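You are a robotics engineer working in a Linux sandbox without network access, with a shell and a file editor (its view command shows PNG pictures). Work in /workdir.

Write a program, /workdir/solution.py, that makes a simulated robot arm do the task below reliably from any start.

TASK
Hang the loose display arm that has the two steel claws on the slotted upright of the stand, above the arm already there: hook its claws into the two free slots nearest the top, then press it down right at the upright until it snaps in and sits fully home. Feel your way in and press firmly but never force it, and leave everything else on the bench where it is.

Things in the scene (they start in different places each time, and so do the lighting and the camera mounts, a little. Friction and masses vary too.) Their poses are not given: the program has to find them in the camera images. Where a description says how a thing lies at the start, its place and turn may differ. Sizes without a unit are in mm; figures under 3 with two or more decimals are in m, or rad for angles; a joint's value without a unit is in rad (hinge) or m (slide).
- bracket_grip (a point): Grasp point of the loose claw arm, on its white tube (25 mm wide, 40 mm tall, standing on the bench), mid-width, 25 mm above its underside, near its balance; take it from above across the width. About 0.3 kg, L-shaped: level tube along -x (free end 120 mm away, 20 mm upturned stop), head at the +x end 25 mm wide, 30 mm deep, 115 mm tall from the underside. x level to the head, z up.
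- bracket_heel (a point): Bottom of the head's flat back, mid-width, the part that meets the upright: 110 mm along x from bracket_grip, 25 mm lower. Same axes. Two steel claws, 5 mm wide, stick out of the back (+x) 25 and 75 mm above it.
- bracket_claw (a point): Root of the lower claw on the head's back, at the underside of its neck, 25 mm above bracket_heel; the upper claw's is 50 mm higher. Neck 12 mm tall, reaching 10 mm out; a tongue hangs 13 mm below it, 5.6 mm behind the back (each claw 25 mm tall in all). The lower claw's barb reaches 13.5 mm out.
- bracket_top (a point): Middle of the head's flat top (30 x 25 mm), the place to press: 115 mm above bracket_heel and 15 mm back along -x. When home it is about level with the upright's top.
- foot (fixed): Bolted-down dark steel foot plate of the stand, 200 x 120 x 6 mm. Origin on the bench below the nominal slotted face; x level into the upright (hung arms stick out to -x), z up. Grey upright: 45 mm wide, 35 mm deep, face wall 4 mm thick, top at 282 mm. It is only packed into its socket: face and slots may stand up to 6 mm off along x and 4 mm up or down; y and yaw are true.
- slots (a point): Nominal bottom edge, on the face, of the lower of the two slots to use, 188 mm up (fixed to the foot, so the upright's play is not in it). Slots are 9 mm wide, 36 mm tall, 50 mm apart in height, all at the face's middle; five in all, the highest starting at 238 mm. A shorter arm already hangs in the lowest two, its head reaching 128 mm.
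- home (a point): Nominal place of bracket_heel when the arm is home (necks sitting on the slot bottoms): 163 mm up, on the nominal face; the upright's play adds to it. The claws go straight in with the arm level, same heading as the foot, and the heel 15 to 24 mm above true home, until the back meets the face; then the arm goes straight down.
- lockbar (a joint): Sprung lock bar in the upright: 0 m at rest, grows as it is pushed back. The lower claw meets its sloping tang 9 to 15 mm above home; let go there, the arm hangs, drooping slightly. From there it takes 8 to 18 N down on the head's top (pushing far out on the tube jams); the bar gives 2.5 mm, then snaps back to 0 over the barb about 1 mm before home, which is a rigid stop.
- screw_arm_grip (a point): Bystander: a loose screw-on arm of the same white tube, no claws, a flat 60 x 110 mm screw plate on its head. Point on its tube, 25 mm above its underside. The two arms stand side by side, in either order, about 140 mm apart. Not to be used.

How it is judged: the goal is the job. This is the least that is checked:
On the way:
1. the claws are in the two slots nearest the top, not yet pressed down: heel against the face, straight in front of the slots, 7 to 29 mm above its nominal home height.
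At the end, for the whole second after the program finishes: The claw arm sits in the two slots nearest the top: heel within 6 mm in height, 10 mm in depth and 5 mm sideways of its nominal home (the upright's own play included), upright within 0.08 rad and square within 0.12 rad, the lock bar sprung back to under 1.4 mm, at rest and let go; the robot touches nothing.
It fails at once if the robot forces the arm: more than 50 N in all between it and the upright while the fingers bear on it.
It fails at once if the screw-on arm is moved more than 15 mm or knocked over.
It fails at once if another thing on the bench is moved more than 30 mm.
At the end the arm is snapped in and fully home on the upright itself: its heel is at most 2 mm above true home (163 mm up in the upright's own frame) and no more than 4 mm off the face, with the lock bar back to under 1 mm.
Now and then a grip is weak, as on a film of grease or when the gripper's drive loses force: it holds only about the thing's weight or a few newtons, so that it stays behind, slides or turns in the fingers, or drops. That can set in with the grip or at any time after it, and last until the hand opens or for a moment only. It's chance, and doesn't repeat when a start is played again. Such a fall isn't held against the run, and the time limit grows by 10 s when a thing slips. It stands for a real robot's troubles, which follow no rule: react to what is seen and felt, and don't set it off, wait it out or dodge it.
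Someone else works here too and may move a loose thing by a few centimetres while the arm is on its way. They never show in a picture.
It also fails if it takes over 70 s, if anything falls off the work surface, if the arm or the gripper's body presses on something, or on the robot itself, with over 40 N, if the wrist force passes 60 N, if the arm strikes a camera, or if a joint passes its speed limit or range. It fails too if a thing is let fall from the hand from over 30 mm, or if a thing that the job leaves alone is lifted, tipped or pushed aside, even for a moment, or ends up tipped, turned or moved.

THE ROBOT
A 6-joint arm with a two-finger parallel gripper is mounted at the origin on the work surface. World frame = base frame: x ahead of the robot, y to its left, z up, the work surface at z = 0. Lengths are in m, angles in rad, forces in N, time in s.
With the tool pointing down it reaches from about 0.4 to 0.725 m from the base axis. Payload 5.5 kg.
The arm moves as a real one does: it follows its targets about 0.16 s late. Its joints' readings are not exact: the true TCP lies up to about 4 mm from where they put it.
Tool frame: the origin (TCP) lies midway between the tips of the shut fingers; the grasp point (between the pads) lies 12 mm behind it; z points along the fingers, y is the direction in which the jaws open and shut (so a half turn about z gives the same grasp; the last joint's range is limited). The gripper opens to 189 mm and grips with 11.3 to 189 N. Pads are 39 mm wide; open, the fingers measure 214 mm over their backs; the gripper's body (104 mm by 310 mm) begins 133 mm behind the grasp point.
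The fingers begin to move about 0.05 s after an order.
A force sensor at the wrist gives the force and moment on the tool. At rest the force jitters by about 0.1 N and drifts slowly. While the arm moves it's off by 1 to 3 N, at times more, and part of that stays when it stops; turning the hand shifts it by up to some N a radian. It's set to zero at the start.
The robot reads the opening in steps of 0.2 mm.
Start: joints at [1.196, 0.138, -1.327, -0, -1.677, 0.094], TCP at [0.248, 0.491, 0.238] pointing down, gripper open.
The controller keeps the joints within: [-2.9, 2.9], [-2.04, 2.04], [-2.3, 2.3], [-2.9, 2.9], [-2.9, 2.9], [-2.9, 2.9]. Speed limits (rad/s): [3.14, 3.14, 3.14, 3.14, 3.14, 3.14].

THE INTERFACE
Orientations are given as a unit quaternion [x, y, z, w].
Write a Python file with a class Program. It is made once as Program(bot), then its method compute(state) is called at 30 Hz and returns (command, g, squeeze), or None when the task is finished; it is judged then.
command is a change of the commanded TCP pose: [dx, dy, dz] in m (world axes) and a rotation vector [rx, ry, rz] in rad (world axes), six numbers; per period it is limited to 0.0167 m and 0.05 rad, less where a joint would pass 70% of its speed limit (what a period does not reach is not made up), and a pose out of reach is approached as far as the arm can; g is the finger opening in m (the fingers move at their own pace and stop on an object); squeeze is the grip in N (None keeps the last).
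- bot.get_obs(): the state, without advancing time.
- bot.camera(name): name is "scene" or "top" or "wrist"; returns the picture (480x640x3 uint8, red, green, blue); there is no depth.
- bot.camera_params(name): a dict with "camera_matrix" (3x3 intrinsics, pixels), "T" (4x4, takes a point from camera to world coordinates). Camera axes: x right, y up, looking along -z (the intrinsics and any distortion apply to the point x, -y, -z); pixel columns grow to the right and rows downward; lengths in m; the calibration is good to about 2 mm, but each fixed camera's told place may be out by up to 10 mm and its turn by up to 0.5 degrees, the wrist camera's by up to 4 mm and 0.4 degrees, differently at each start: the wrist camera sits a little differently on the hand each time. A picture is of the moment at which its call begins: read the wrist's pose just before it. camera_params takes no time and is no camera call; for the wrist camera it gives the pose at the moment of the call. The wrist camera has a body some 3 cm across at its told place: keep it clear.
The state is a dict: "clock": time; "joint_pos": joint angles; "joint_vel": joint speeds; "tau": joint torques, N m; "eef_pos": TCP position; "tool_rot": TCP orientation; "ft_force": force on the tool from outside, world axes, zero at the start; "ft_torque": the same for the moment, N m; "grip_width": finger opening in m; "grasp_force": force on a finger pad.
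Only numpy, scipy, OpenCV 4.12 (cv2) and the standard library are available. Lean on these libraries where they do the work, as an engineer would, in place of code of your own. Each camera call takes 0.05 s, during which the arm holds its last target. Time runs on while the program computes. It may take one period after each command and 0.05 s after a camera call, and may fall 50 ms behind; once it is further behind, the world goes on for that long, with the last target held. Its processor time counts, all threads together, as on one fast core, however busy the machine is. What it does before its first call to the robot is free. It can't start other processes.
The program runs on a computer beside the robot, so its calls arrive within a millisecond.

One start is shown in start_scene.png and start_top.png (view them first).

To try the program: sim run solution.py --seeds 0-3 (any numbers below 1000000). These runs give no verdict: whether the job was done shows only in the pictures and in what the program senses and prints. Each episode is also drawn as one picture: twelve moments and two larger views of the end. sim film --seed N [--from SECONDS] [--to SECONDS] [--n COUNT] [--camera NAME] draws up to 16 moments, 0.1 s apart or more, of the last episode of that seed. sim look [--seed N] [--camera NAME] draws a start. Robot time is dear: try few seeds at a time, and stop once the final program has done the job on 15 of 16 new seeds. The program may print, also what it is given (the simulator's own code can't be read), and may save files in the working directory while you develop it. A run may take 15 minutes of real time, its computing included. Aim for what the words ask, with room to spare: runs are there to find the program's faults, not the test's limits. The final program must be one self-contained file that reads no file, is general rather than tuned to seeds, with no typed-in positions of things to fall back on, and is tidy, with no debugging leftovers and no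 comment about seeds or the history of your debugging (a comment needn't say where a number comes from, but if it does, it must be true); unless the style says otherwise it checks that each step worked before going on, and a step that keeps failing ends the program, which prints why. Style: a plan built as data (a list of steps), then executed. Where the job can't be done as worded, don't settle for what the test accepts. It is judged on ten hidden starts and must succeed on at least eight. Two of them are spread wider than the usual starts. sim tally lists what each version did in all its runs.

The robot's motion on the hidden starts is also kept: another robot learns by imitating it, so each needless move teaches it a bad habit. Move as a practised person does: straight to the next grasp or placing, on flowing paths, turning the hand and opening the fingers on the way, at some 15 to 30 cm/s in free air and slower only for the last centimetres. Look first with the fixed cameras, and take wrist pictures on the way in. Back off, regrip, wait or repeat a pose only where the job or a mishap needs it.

View /workdir/start_scene.png

View /workdir/start_top.png

```bash
cd /workdir; ls -la; sim --help; sim run --help; sim film --help; sim look --help; nproc; python3 -V
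```

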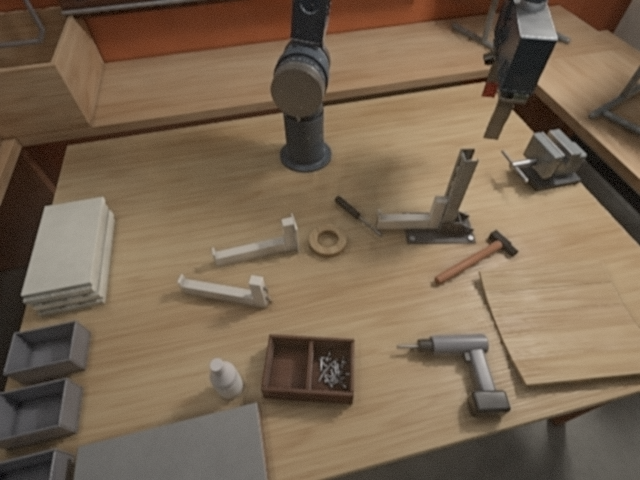

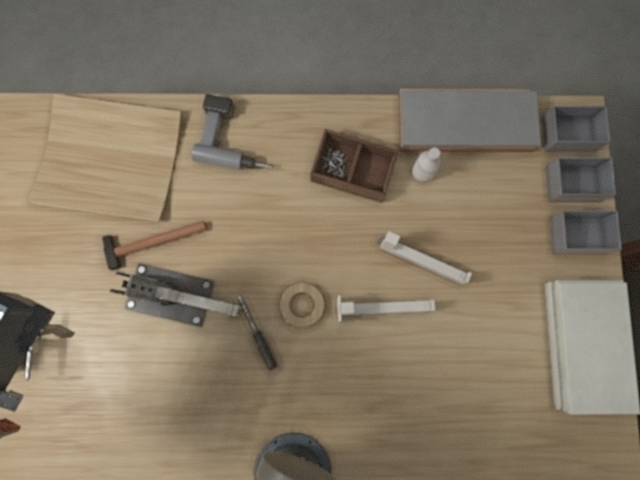

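```text
total 788
drwxr-xr-x  3 agent agent   4096 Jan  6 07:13 .
drwxr-xr-x 23 root  root    4096 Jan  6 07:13 ..
drwxr-xr-x  2 agent agent   4096 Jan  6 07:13 pics
-rw-r--r--  1 agent agent 414331 Jan  1  1970 start_scene.png
-rw-r--r--  1 agent agent 373092 Jan  1  1970 start_top.png
usage: sim [-h] {run,look,film,tally} ...

positional arguments:
  {run,look,film,tally}

options:
  -h, --help            show this help message and exit
usage: sim run [-h] [--seeds SEEDS] [--film] program

positional arguments:
  program

options:
  -h, --help     show this help message and exit
  --seeds SEEDS
  --film
usage: sim film [-h] [--seed SEED] [--from START] [--to STOP] [--n N]
                [--camera CAMERA]

options:
  -h, --help       show this help message and exit
  --seed SEED
  --from START
  --to STOP
  --n N
  --camera CAMERA
usage: sim look [-h] [--seed SEED] [--camera CAMERA]

options:
  -h, --help       show this help message and exit
  --seed SEED
  --camera CAMERA
4
Python 3.13.15
```

```bash
cd /workdir; for s in 0 1 2 3; do sim look --seed $s; done; sim look --seed 0 --camera wrist; ls pics; sim tally; python3 -c "import matplotlib" ; python3 -c "import cv2,scipy;print(cv2.__version__,scipy.__version__)"
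```

```text
picture: /workdir/pics/look_1.png
picture: /workdir/pics/look_2.png
picture: /workdir/pics/look_3.png
picture: /workdir/pics/look_4.png
picture: /workdir/pics/look_5.png
look_1.png
look_2.png
look_3.png
look_4.png
look_5.png
no runs yet
4.12.0 1.16.1
Traceback (most recent call last):
  File "<string>", line 1, in <module>
    import matplotlib
ModuleNotFoundError: No module named 'matplotlib'
```

```bash
cd /workdir; mkdir -p d; cat > cap.py <<'E'
import numpy as np, pickle, cv2, time, os, glob
class Program:
    def __init__(s,bot):
        s.bot=bot
    def compute(s,st):
        o={'st':st}
        for n in ('scene','top','wrist'):
            o[n]=(s.bot.camera_params(n),s.bot.camera(n))
        k=len(glob.glob('/workdir/d/s*.pkl'))
        pickle.dump(o,open(f'/workdir/d/s{k}_{os.getpid()}.pkl','wb'))
        np.set_printoptions(precision=4,suppress=True)
        print(k,st,[o[n][0] for n in ('scene','top','wrist')])
        return None
E
sim run cap.py --seeds 0; ls d; python3 -c "
import cv2;print(cv2.imread('pics/look_1.png').shape)"
```

View /workdir/pics/look_2.png

View /workdir/pics/look_5.png

```text
seed 0: ran (1.45 s)
  peaks (forces smoothed over 0.04 s; joint_speed as a share of its limit): {'wrist_N': 0.1, 'joint_speed': 0.0}
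  printed:
    0 {'clock': 0.0, 'joint_pos': array([ 1.1956,  0.138 , -1.3278,  0.0001, -1.6767,  0.0936]), 'joint_vel': array([ 0.0012, -0.0008, -0.0022, -0.0008, -0.0023,  0.0001]), 'tau': array([  0.0062, -70.3066,  49.763 ,  -3.357 ,   0.0209,   0.0036]), 'eef_pos': array([0.2484, 0.4905, 0.238 ]), 'tool_rot': array([ 0.852 ,  0.5235, -0.0004,  0.0002]), 'ft_force': array([0., 0., 0.]), 'ft_torque': array([-0.    , -0.0004,  0.0003]), 'grasp_force': 0.0, 'grip_width': 0.18853} [{'camera_matrix': array([[381.915 ,   0.    , 317.5125],
           [  0.    , 381.915 , 241.8998],
           [  0.    ,   0.    ,   1.    ]]), 'T': array([[ 0.206 , -0.7984,  0.5658,  1.064 ],
           [ 0.9785,  0.1641, -0.1247, -0.1884],
           [ 0.0067,  0.5793,  0.8151,  0.9209],
           [ 0.    ,  0.    ,  0.    ,  1.    ]])}, {'camera_matrix': array([[494.6639,   0.    , 330.7791],
           [  0.    , 494.6639, 246.184 ],
           [  0.    ,   0.    ,   1.    ]]), 'T': array([[-0.0101,  0.9827, -0.1848,  0.3175],
           [-0.9999, -0.0097,  0.0032, -0.0788],
           [ 0.0014,  0.1849,  0.9828,  1.2514],
           [ 0.    ,  0.    ,  0.    ,  1.    ]])}, {'camera_matrix': array([[382.7143,   0.    , 320.4433],
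           [  0.    , 382.7143, 241.983 ],
           [  0.    ,   0.    ,   1.    ]]), 'T': array([[ 0.8917,  0.441 ,  0.1023,  0.2864],
           [-0.4527,  0.868 ,  0.2039,  0.5655],
           [ 0.0011, -0.2281,  0.9736,  0.4844],
           [ 0.    ,  0.    ,  0.    ,  1.    ]])}]
1 run
s0_1155.pkl
(480, 640, 3)
```

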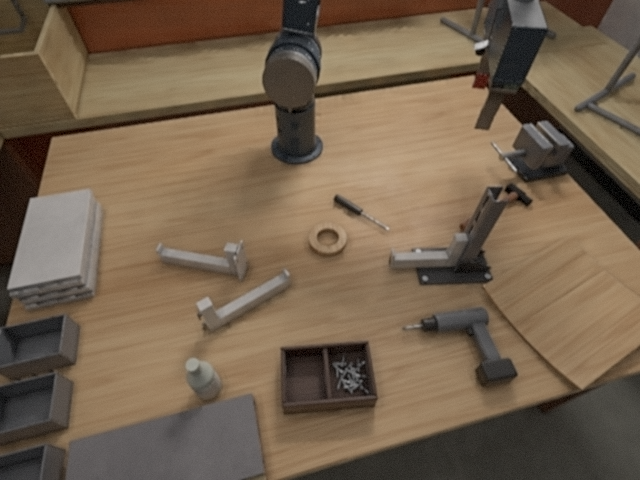

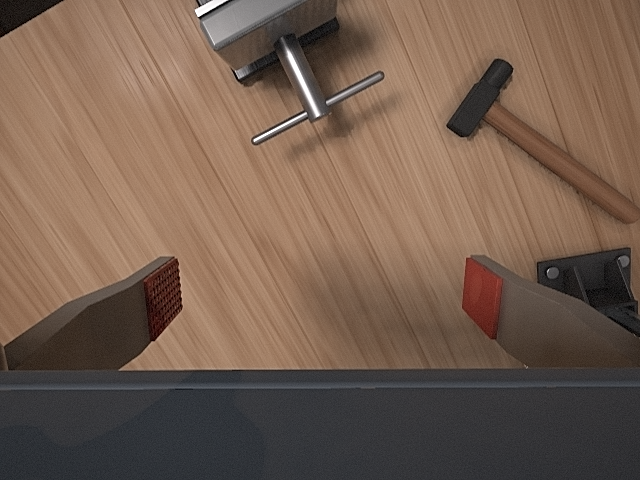

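```bash
cd /workdir; sed -i 's/^        print.*//' cap.py; for s in 1 2 3 4 5 6 7 8 9 10 11; do sim run cap.py --seeds $s >/dev/null; done; cd d; for f in s*_*.pkl; do mv $f ${f%%_*}.pkl; done; ls; cd ..; cat > m.py <<'E'
import pickle,cv2,numpy as np
np.set_printoptions(precision=3,suppress=True,linewidth=200)
for n in ('top','scene'):
    I=[pickle.load(open(f'd/s{k}.pkl','rb'))[n][1][...,::-1] for k in range(12)]
    cv2.imwrite(f'd/{n}.png',np.vstack([np.hstack(I[i*3:i*3+3]) for i in range(4)]))
for k in range(12):
    o=pickle.load(open(f'd/s{k}.pkl','rb'))
    print(k,o['st']['eef_pos'],[(o[n][0]['T'][:3,3],round(o[n][0]['camera_matrix'][0,0])) for n in ('scene','top','wrist')],o['top'][0].keys())
E
python3 m.py
```

View /workdir/d/top.png

View /workdir/d/scene.png

```text
s0.pkl
s1.pkl
s10.pkl
s11.pkl
s2.pkl
s3.pkl
s4.pkl
s5.pkl
s6.pkl
s7.pkl
s8.pkl
s9.pkl
0 [0.248 0.491 0.238] [(array([ 1.064, -0.188,  0.921]), 382), (array([ 0.318, -0.079,  1.251]), 495), (array([0.286, 0.566, 0.484]), 383)] dict_keys(['camera_matrix', 'T'])
1 [0.248 0.491 0.238] [(array([ 1.069, -0.209,  0.879]), 382), (array([ 0.295, -0.067,  1.269]), 495), (array([0.286, 0.566, 0.484]), 383)] dict_keys(['camera_matrix', 'T'])
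2 [0.248 0.491 0.238] [(array([ 1.082, -0.179,  0.903]), 382), (array([ 0.31 , -0.052,  1.279]), 495), (array([0.286, 0.566, 0.484]), 383)] dict_keys(['camera_matrix', 'T'])
3 [0.248 0.491 0.238] [(array([ 1.083, -0.194,  0.904]), 382), (array([ 0.323, -0.068,  1.279]), 495), (array([0.286, 0.566, 0.484]), 383)] dict_keys(['camera_matrix', 'T'])
4 [0.248 0.491 0.238] [(array([ 1.08 , -0.17 ,  0.907]), 382), (array([ 0.297, -0.08 ,  1.271]), 495), (array([0.286, 0.566, 0.484]), 383)] dict_keys(['camera_matrix', 'T'])
5 [0.248 0.491 0.238] [(array([ 1.072, -0.198,  0.905]), 382), (array([ 0.307, -0.056,  1.26 ]), 495), (array([0.286, 0.566, 0.484]), 383)] dict_keys(['camera_matrix', 'T'])
6 [0.248 0.491 0.238] [(array([ 1.067, -0.191,  0.913]), 382), (array([ 0.333, -0.081,  1.265]), 495), (array([0.286, 0.566, 0.484]), 383)] dict_keys(['camera_matrix', 'T'])
7 [0.248 0.491 0.238] [(array([ 1.057, -0.202,  0.879]), 382), (array([ 0.291, -0.078,  1.254]), 495), (array([0.286, 0.566, 0.484]), 383)] dict_keys(['camera_matrix', 'T'])
8 [0.248 0.491 0.238] [(array([ 1.1  , -0.187,  0.879]), 382), (array([ 0.329, -0.061,  1.268]), 495), (array([0.286, 0.566, 0.484]), 383)] dict_keys(['camera_matrix', 'T'])
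9 [0.248 0.491 0.238] [(array([ 1.069, -0.179,  0.892]), 382), (array([ 0.31 , -0.066,  1.276]), 495), (array([0.286, 0.566, 0.484]), 383)] dict_keys(['camera_matrix', 'T'])
10 [0.248 0.491 0.238] [(array([ 1.067, -0.18 ,  0.904]), 382), (array([ 0.334, -0.08 ,  1.28 ]), 495), (array([0.286, 0.566, 0.484]), 383)] dict_keys(['camera_matrix', 'T'])
11 [0.248 0.491 0.238] [(array([ 1.058, -0.171,  0.903]), 382), (array([ 0.302, -0.076,  1.281]), 495), (array([0.286, 0.566, 0.484]), 383)] dict_keys(['camera_matrix', 'T'])
```

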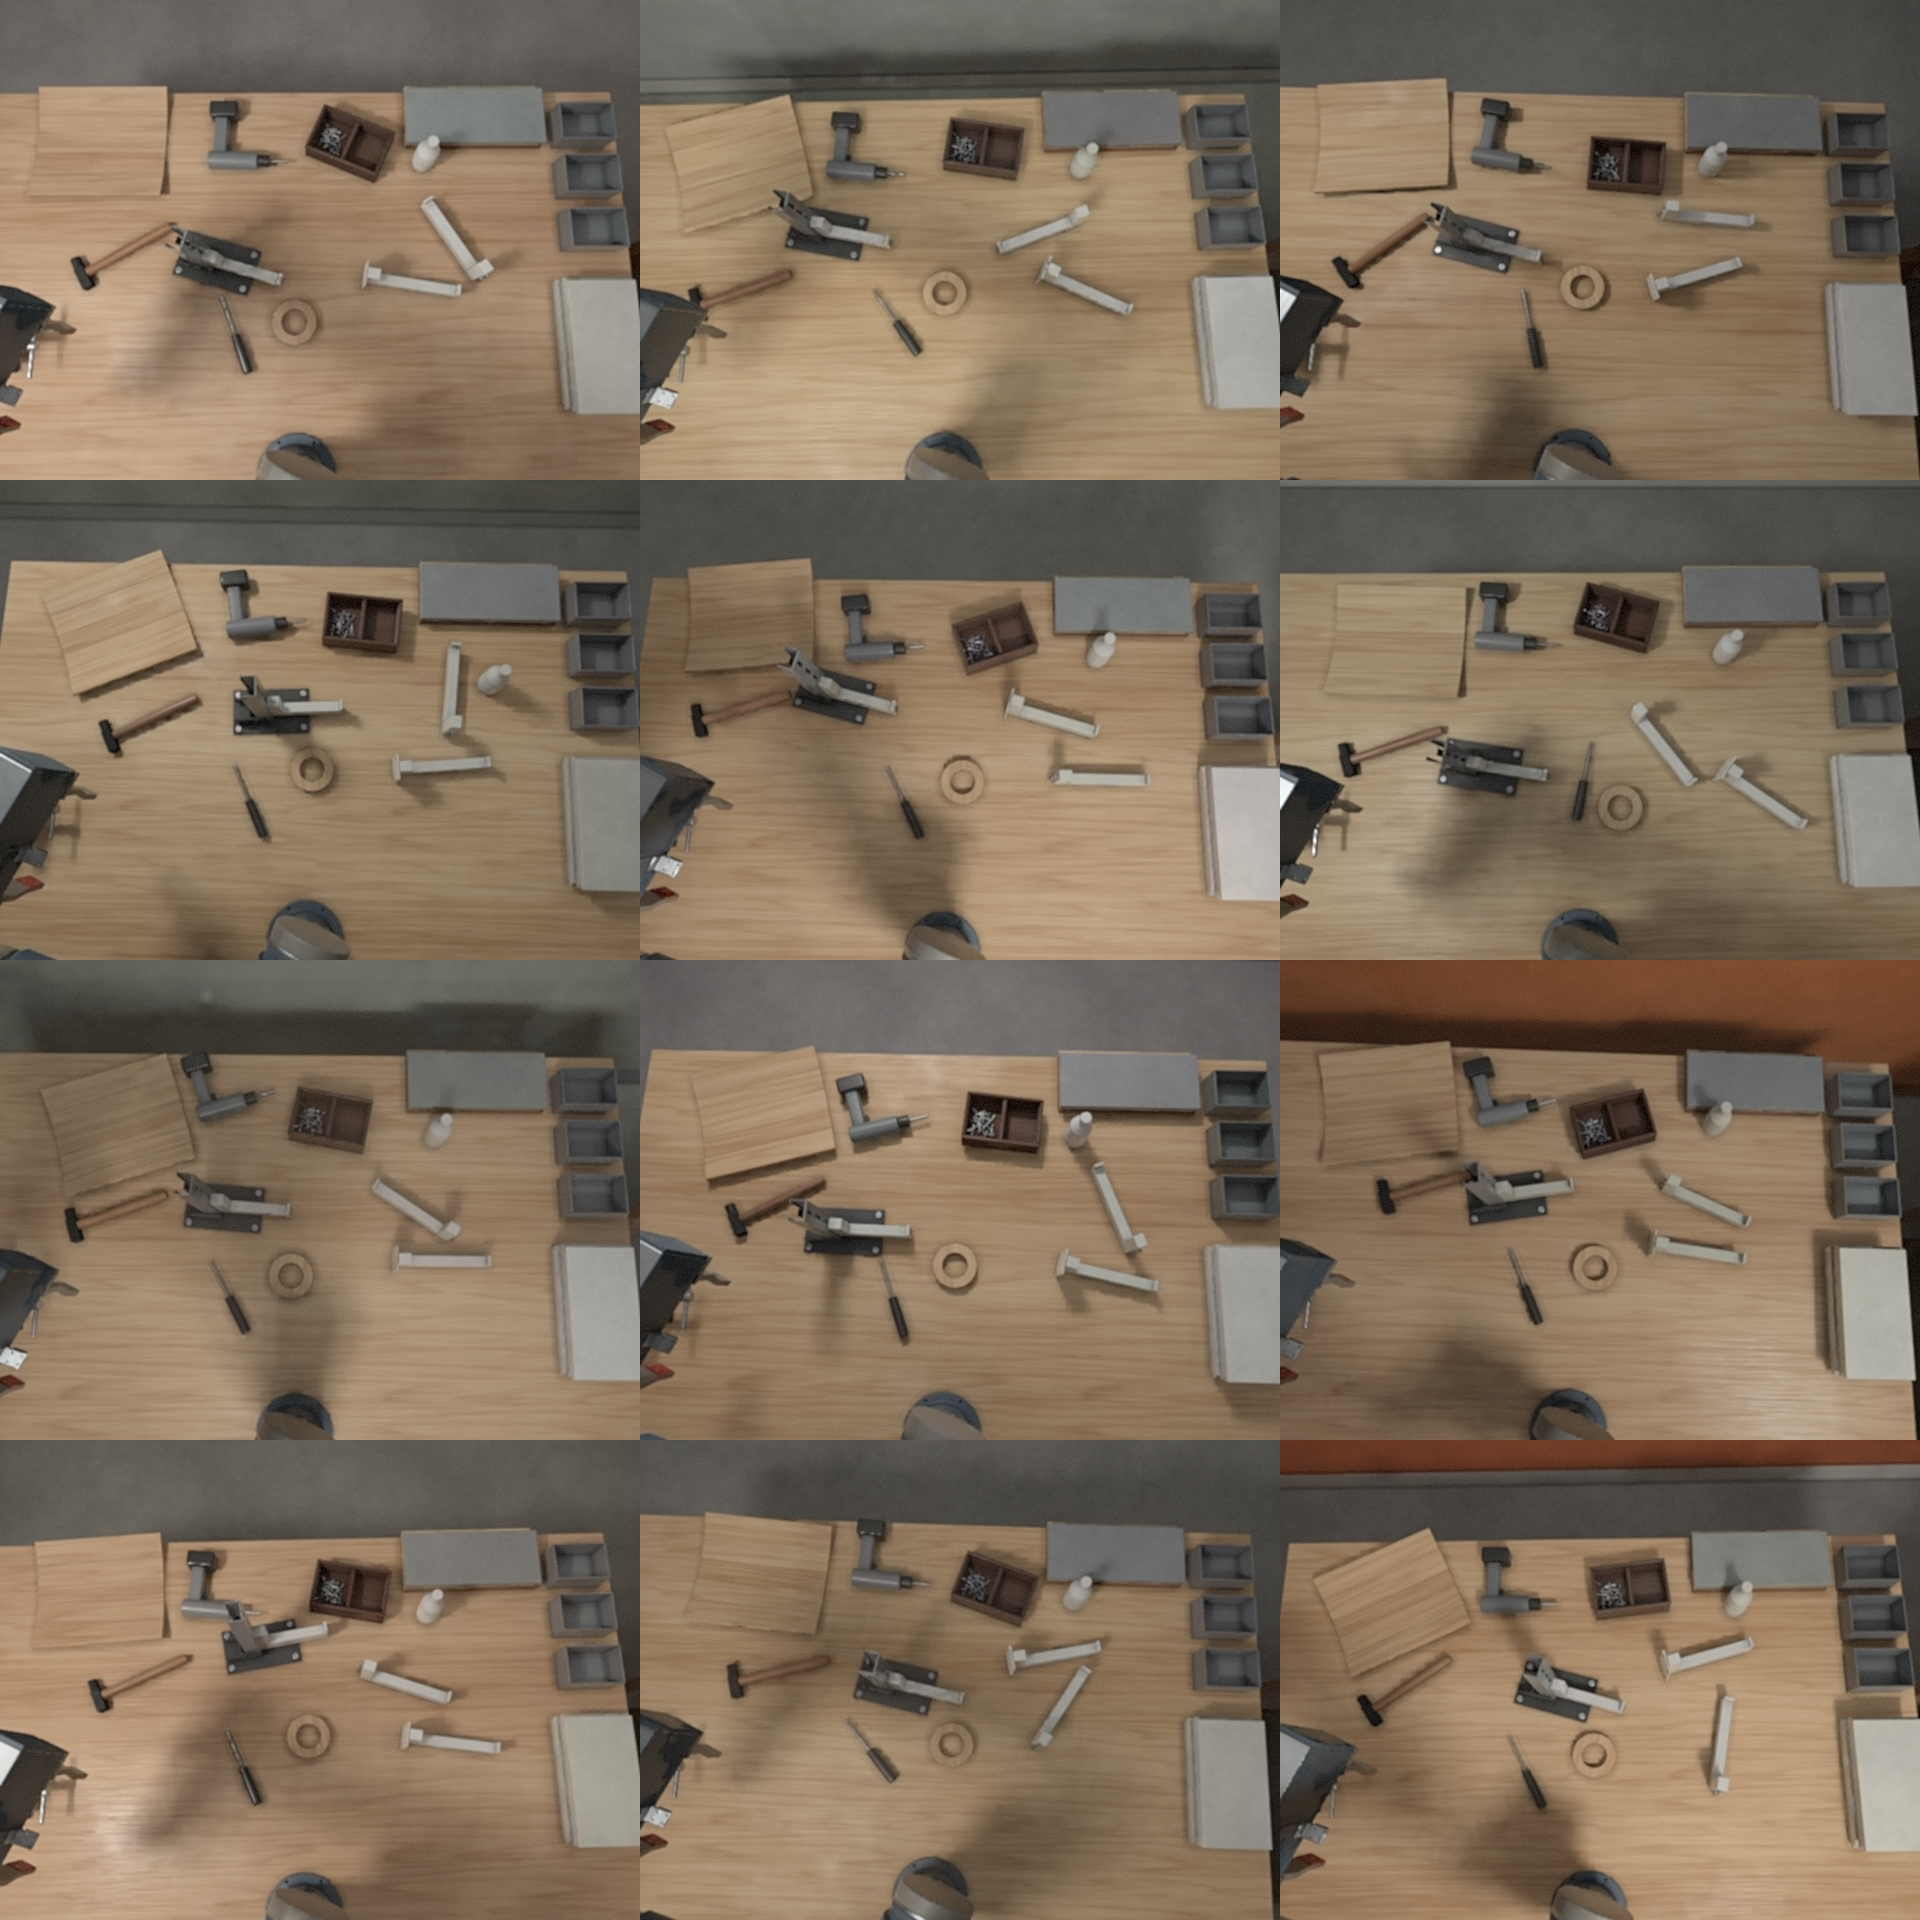

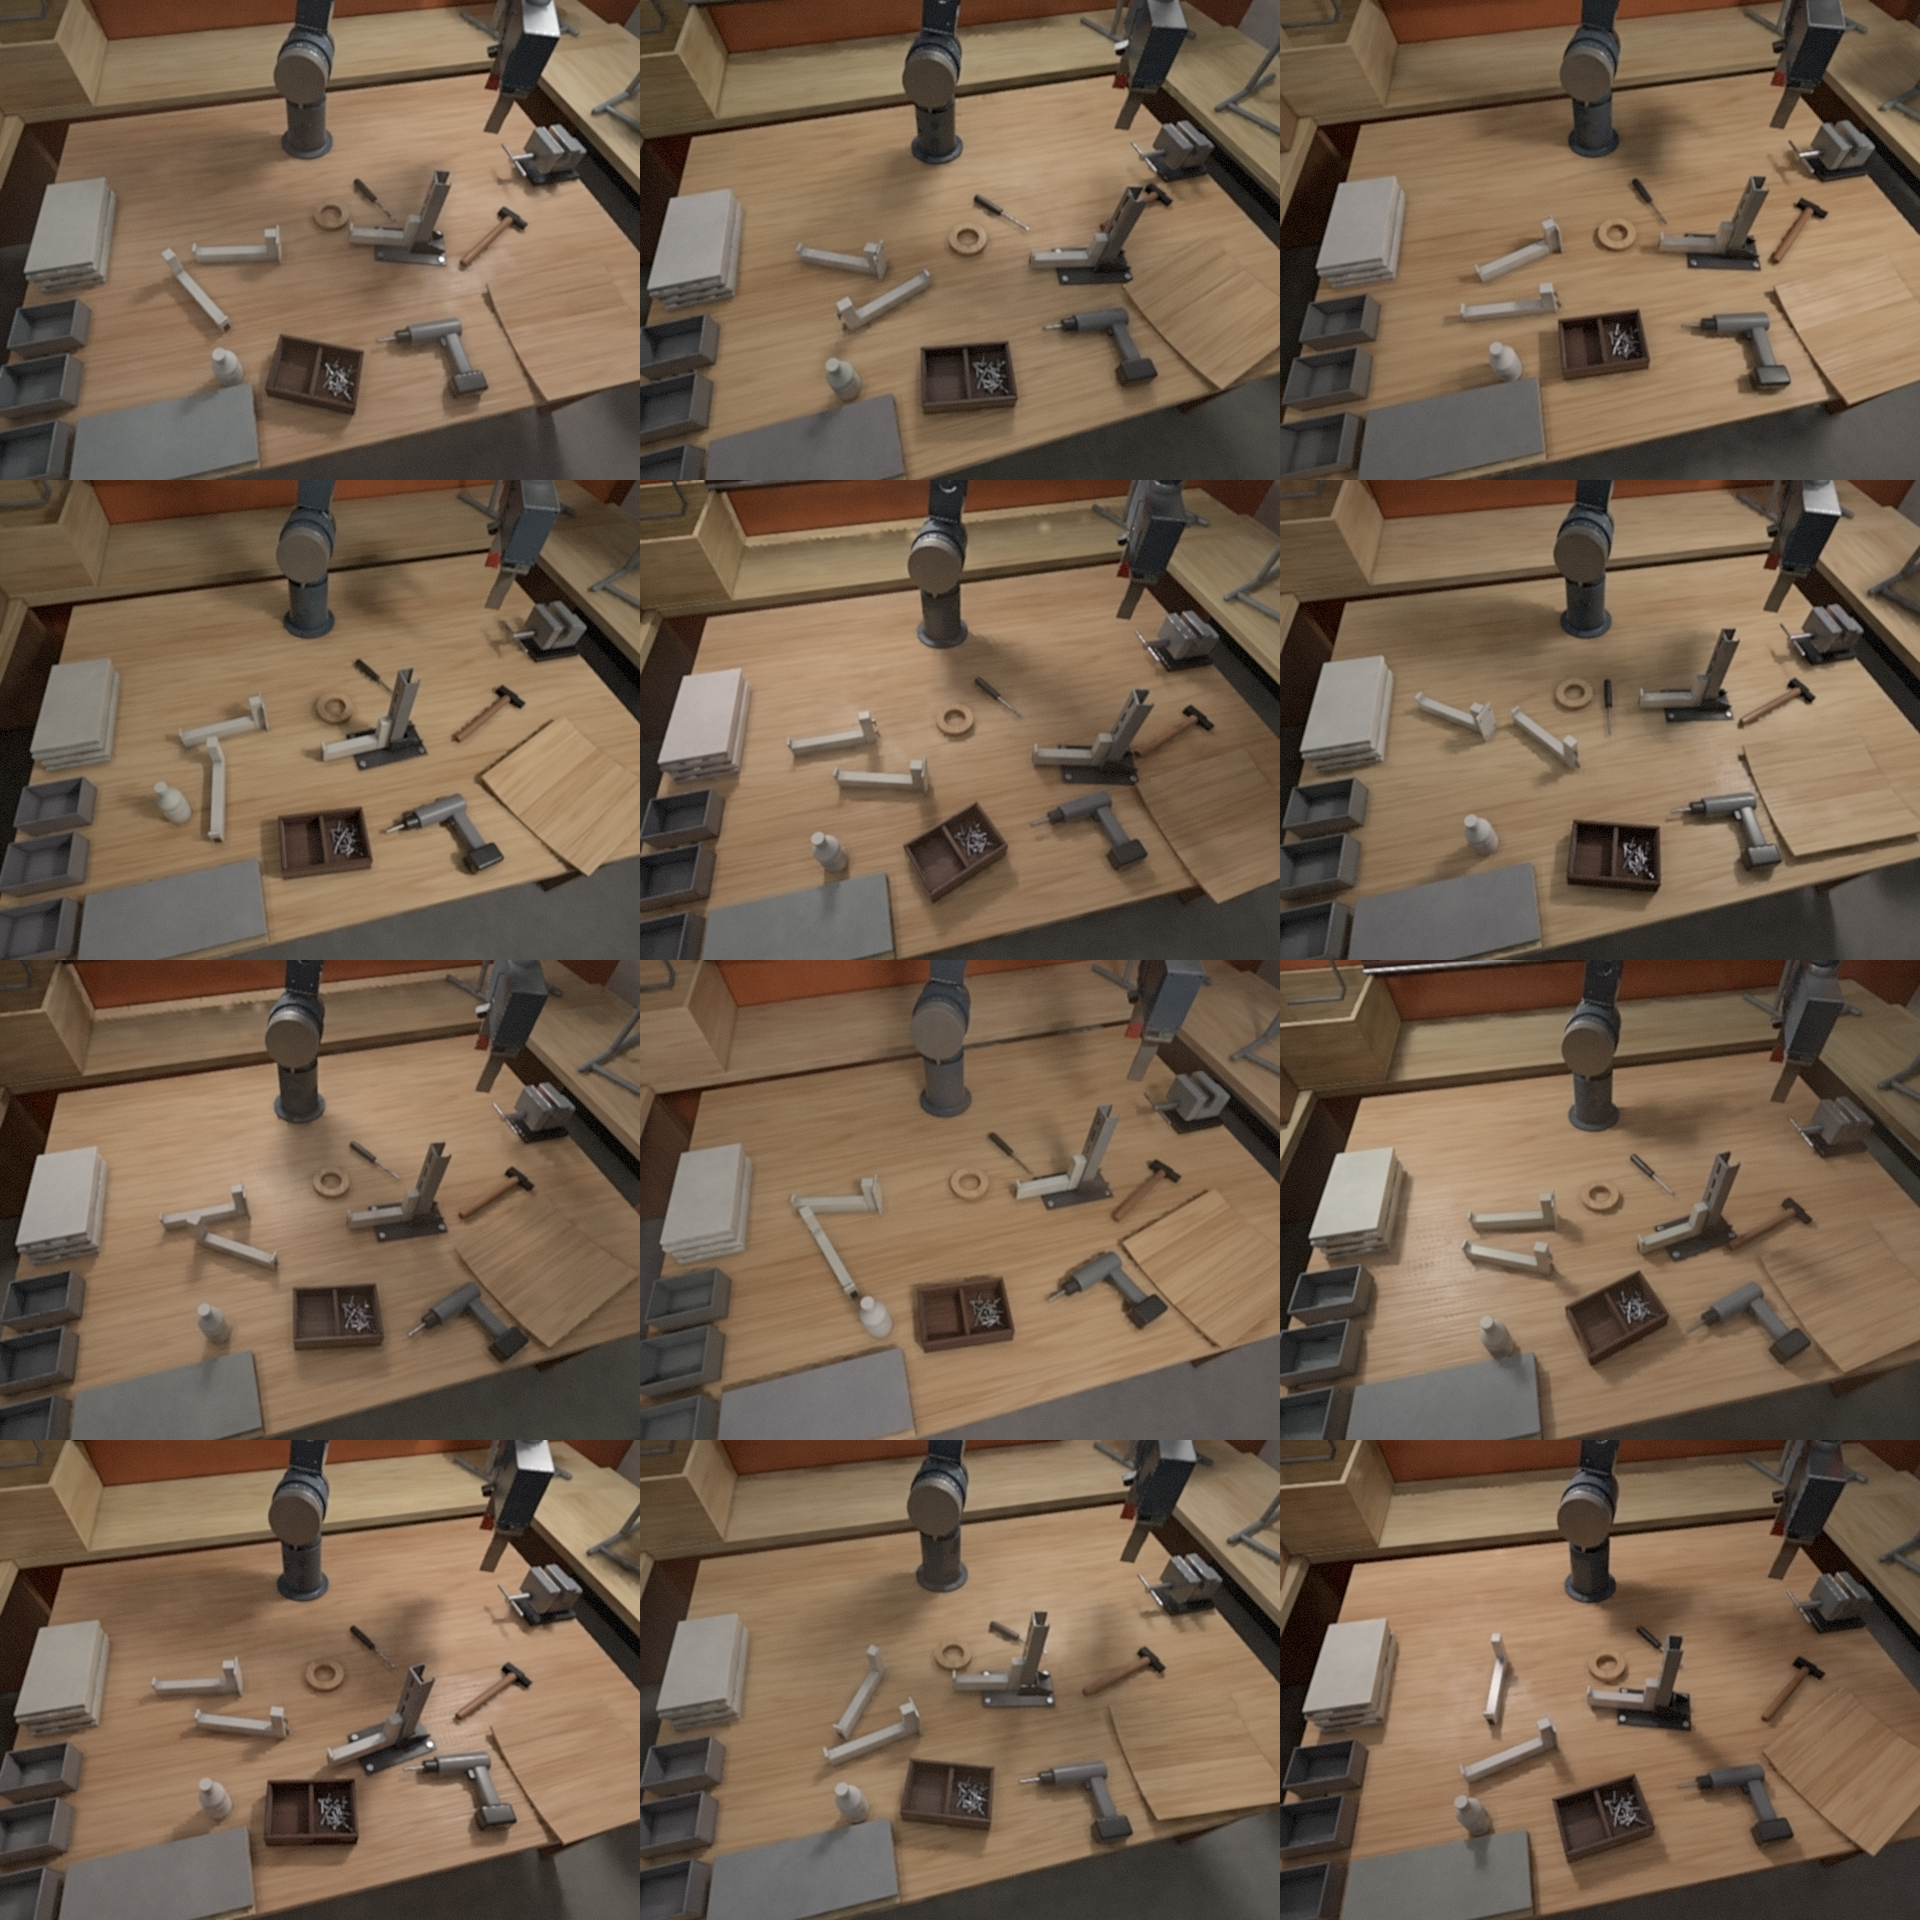

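```bash
cd /workdir; cat > m.py <<'E'
import pickle,cv2,numpy as np
def ortho(o,n,z,res=0.002):
    p,im=o[n];K=p['camera_matrix'];T=p['T']
    X,Y=np.meshgrid(np.arange(0.8,0.25,-res),np.arange(0.45,-0.55,-res),indexing='ij')
    P=(np.stack([X,Y,X*0+z],-1)-T[:3,3])@T[:3,:3]
    u=K[0,0]*P[...,0]/-P[...,2]+K[0,2];v=K[1,1]*P[...,1]/P[...,2]+K[1,2]
    return cv2.remap(im,u.astype('f'),v.astype('f'),cv2.INTER_LINEAR)
R=[]
for k in (0,2,6,7,9,10):
    o=pickle.load(open(f'd/s{k}.pkl','rb'))
    r=[]
    for n in('top','scene'):
        a=ortho(o,n,0.04);f=cv2.GaussianBlur(a,(0,0),0.8).astype('f')
        s=(f[...,0]-f[...,2])/(f[...,0]+f[...,2]+1)
        r+=[a[...,::-1],cv2.cvtColor(np.clip(s*700,0,255).astype('u1'),8)]
    R.append(np.hstack(r))
cv2.imwrite('d/a.png',np.vstack(R))
o=pickle.load(open('d/s4.pkl','rb'))
cv2.imwrite('d/b.png',np.vstack([cv2.resize(o['top'][1][150:330,130:530,::-1],None,fx=4,fy=4,interpolation=2),cv2.resize(o['scene'][1][190:340,130:530,::-1],None,fx=4,fy=4,interpolation=2)]))
E
python3 m.py
```

View /workdir/d/a.png

View /workdir/d/b.png

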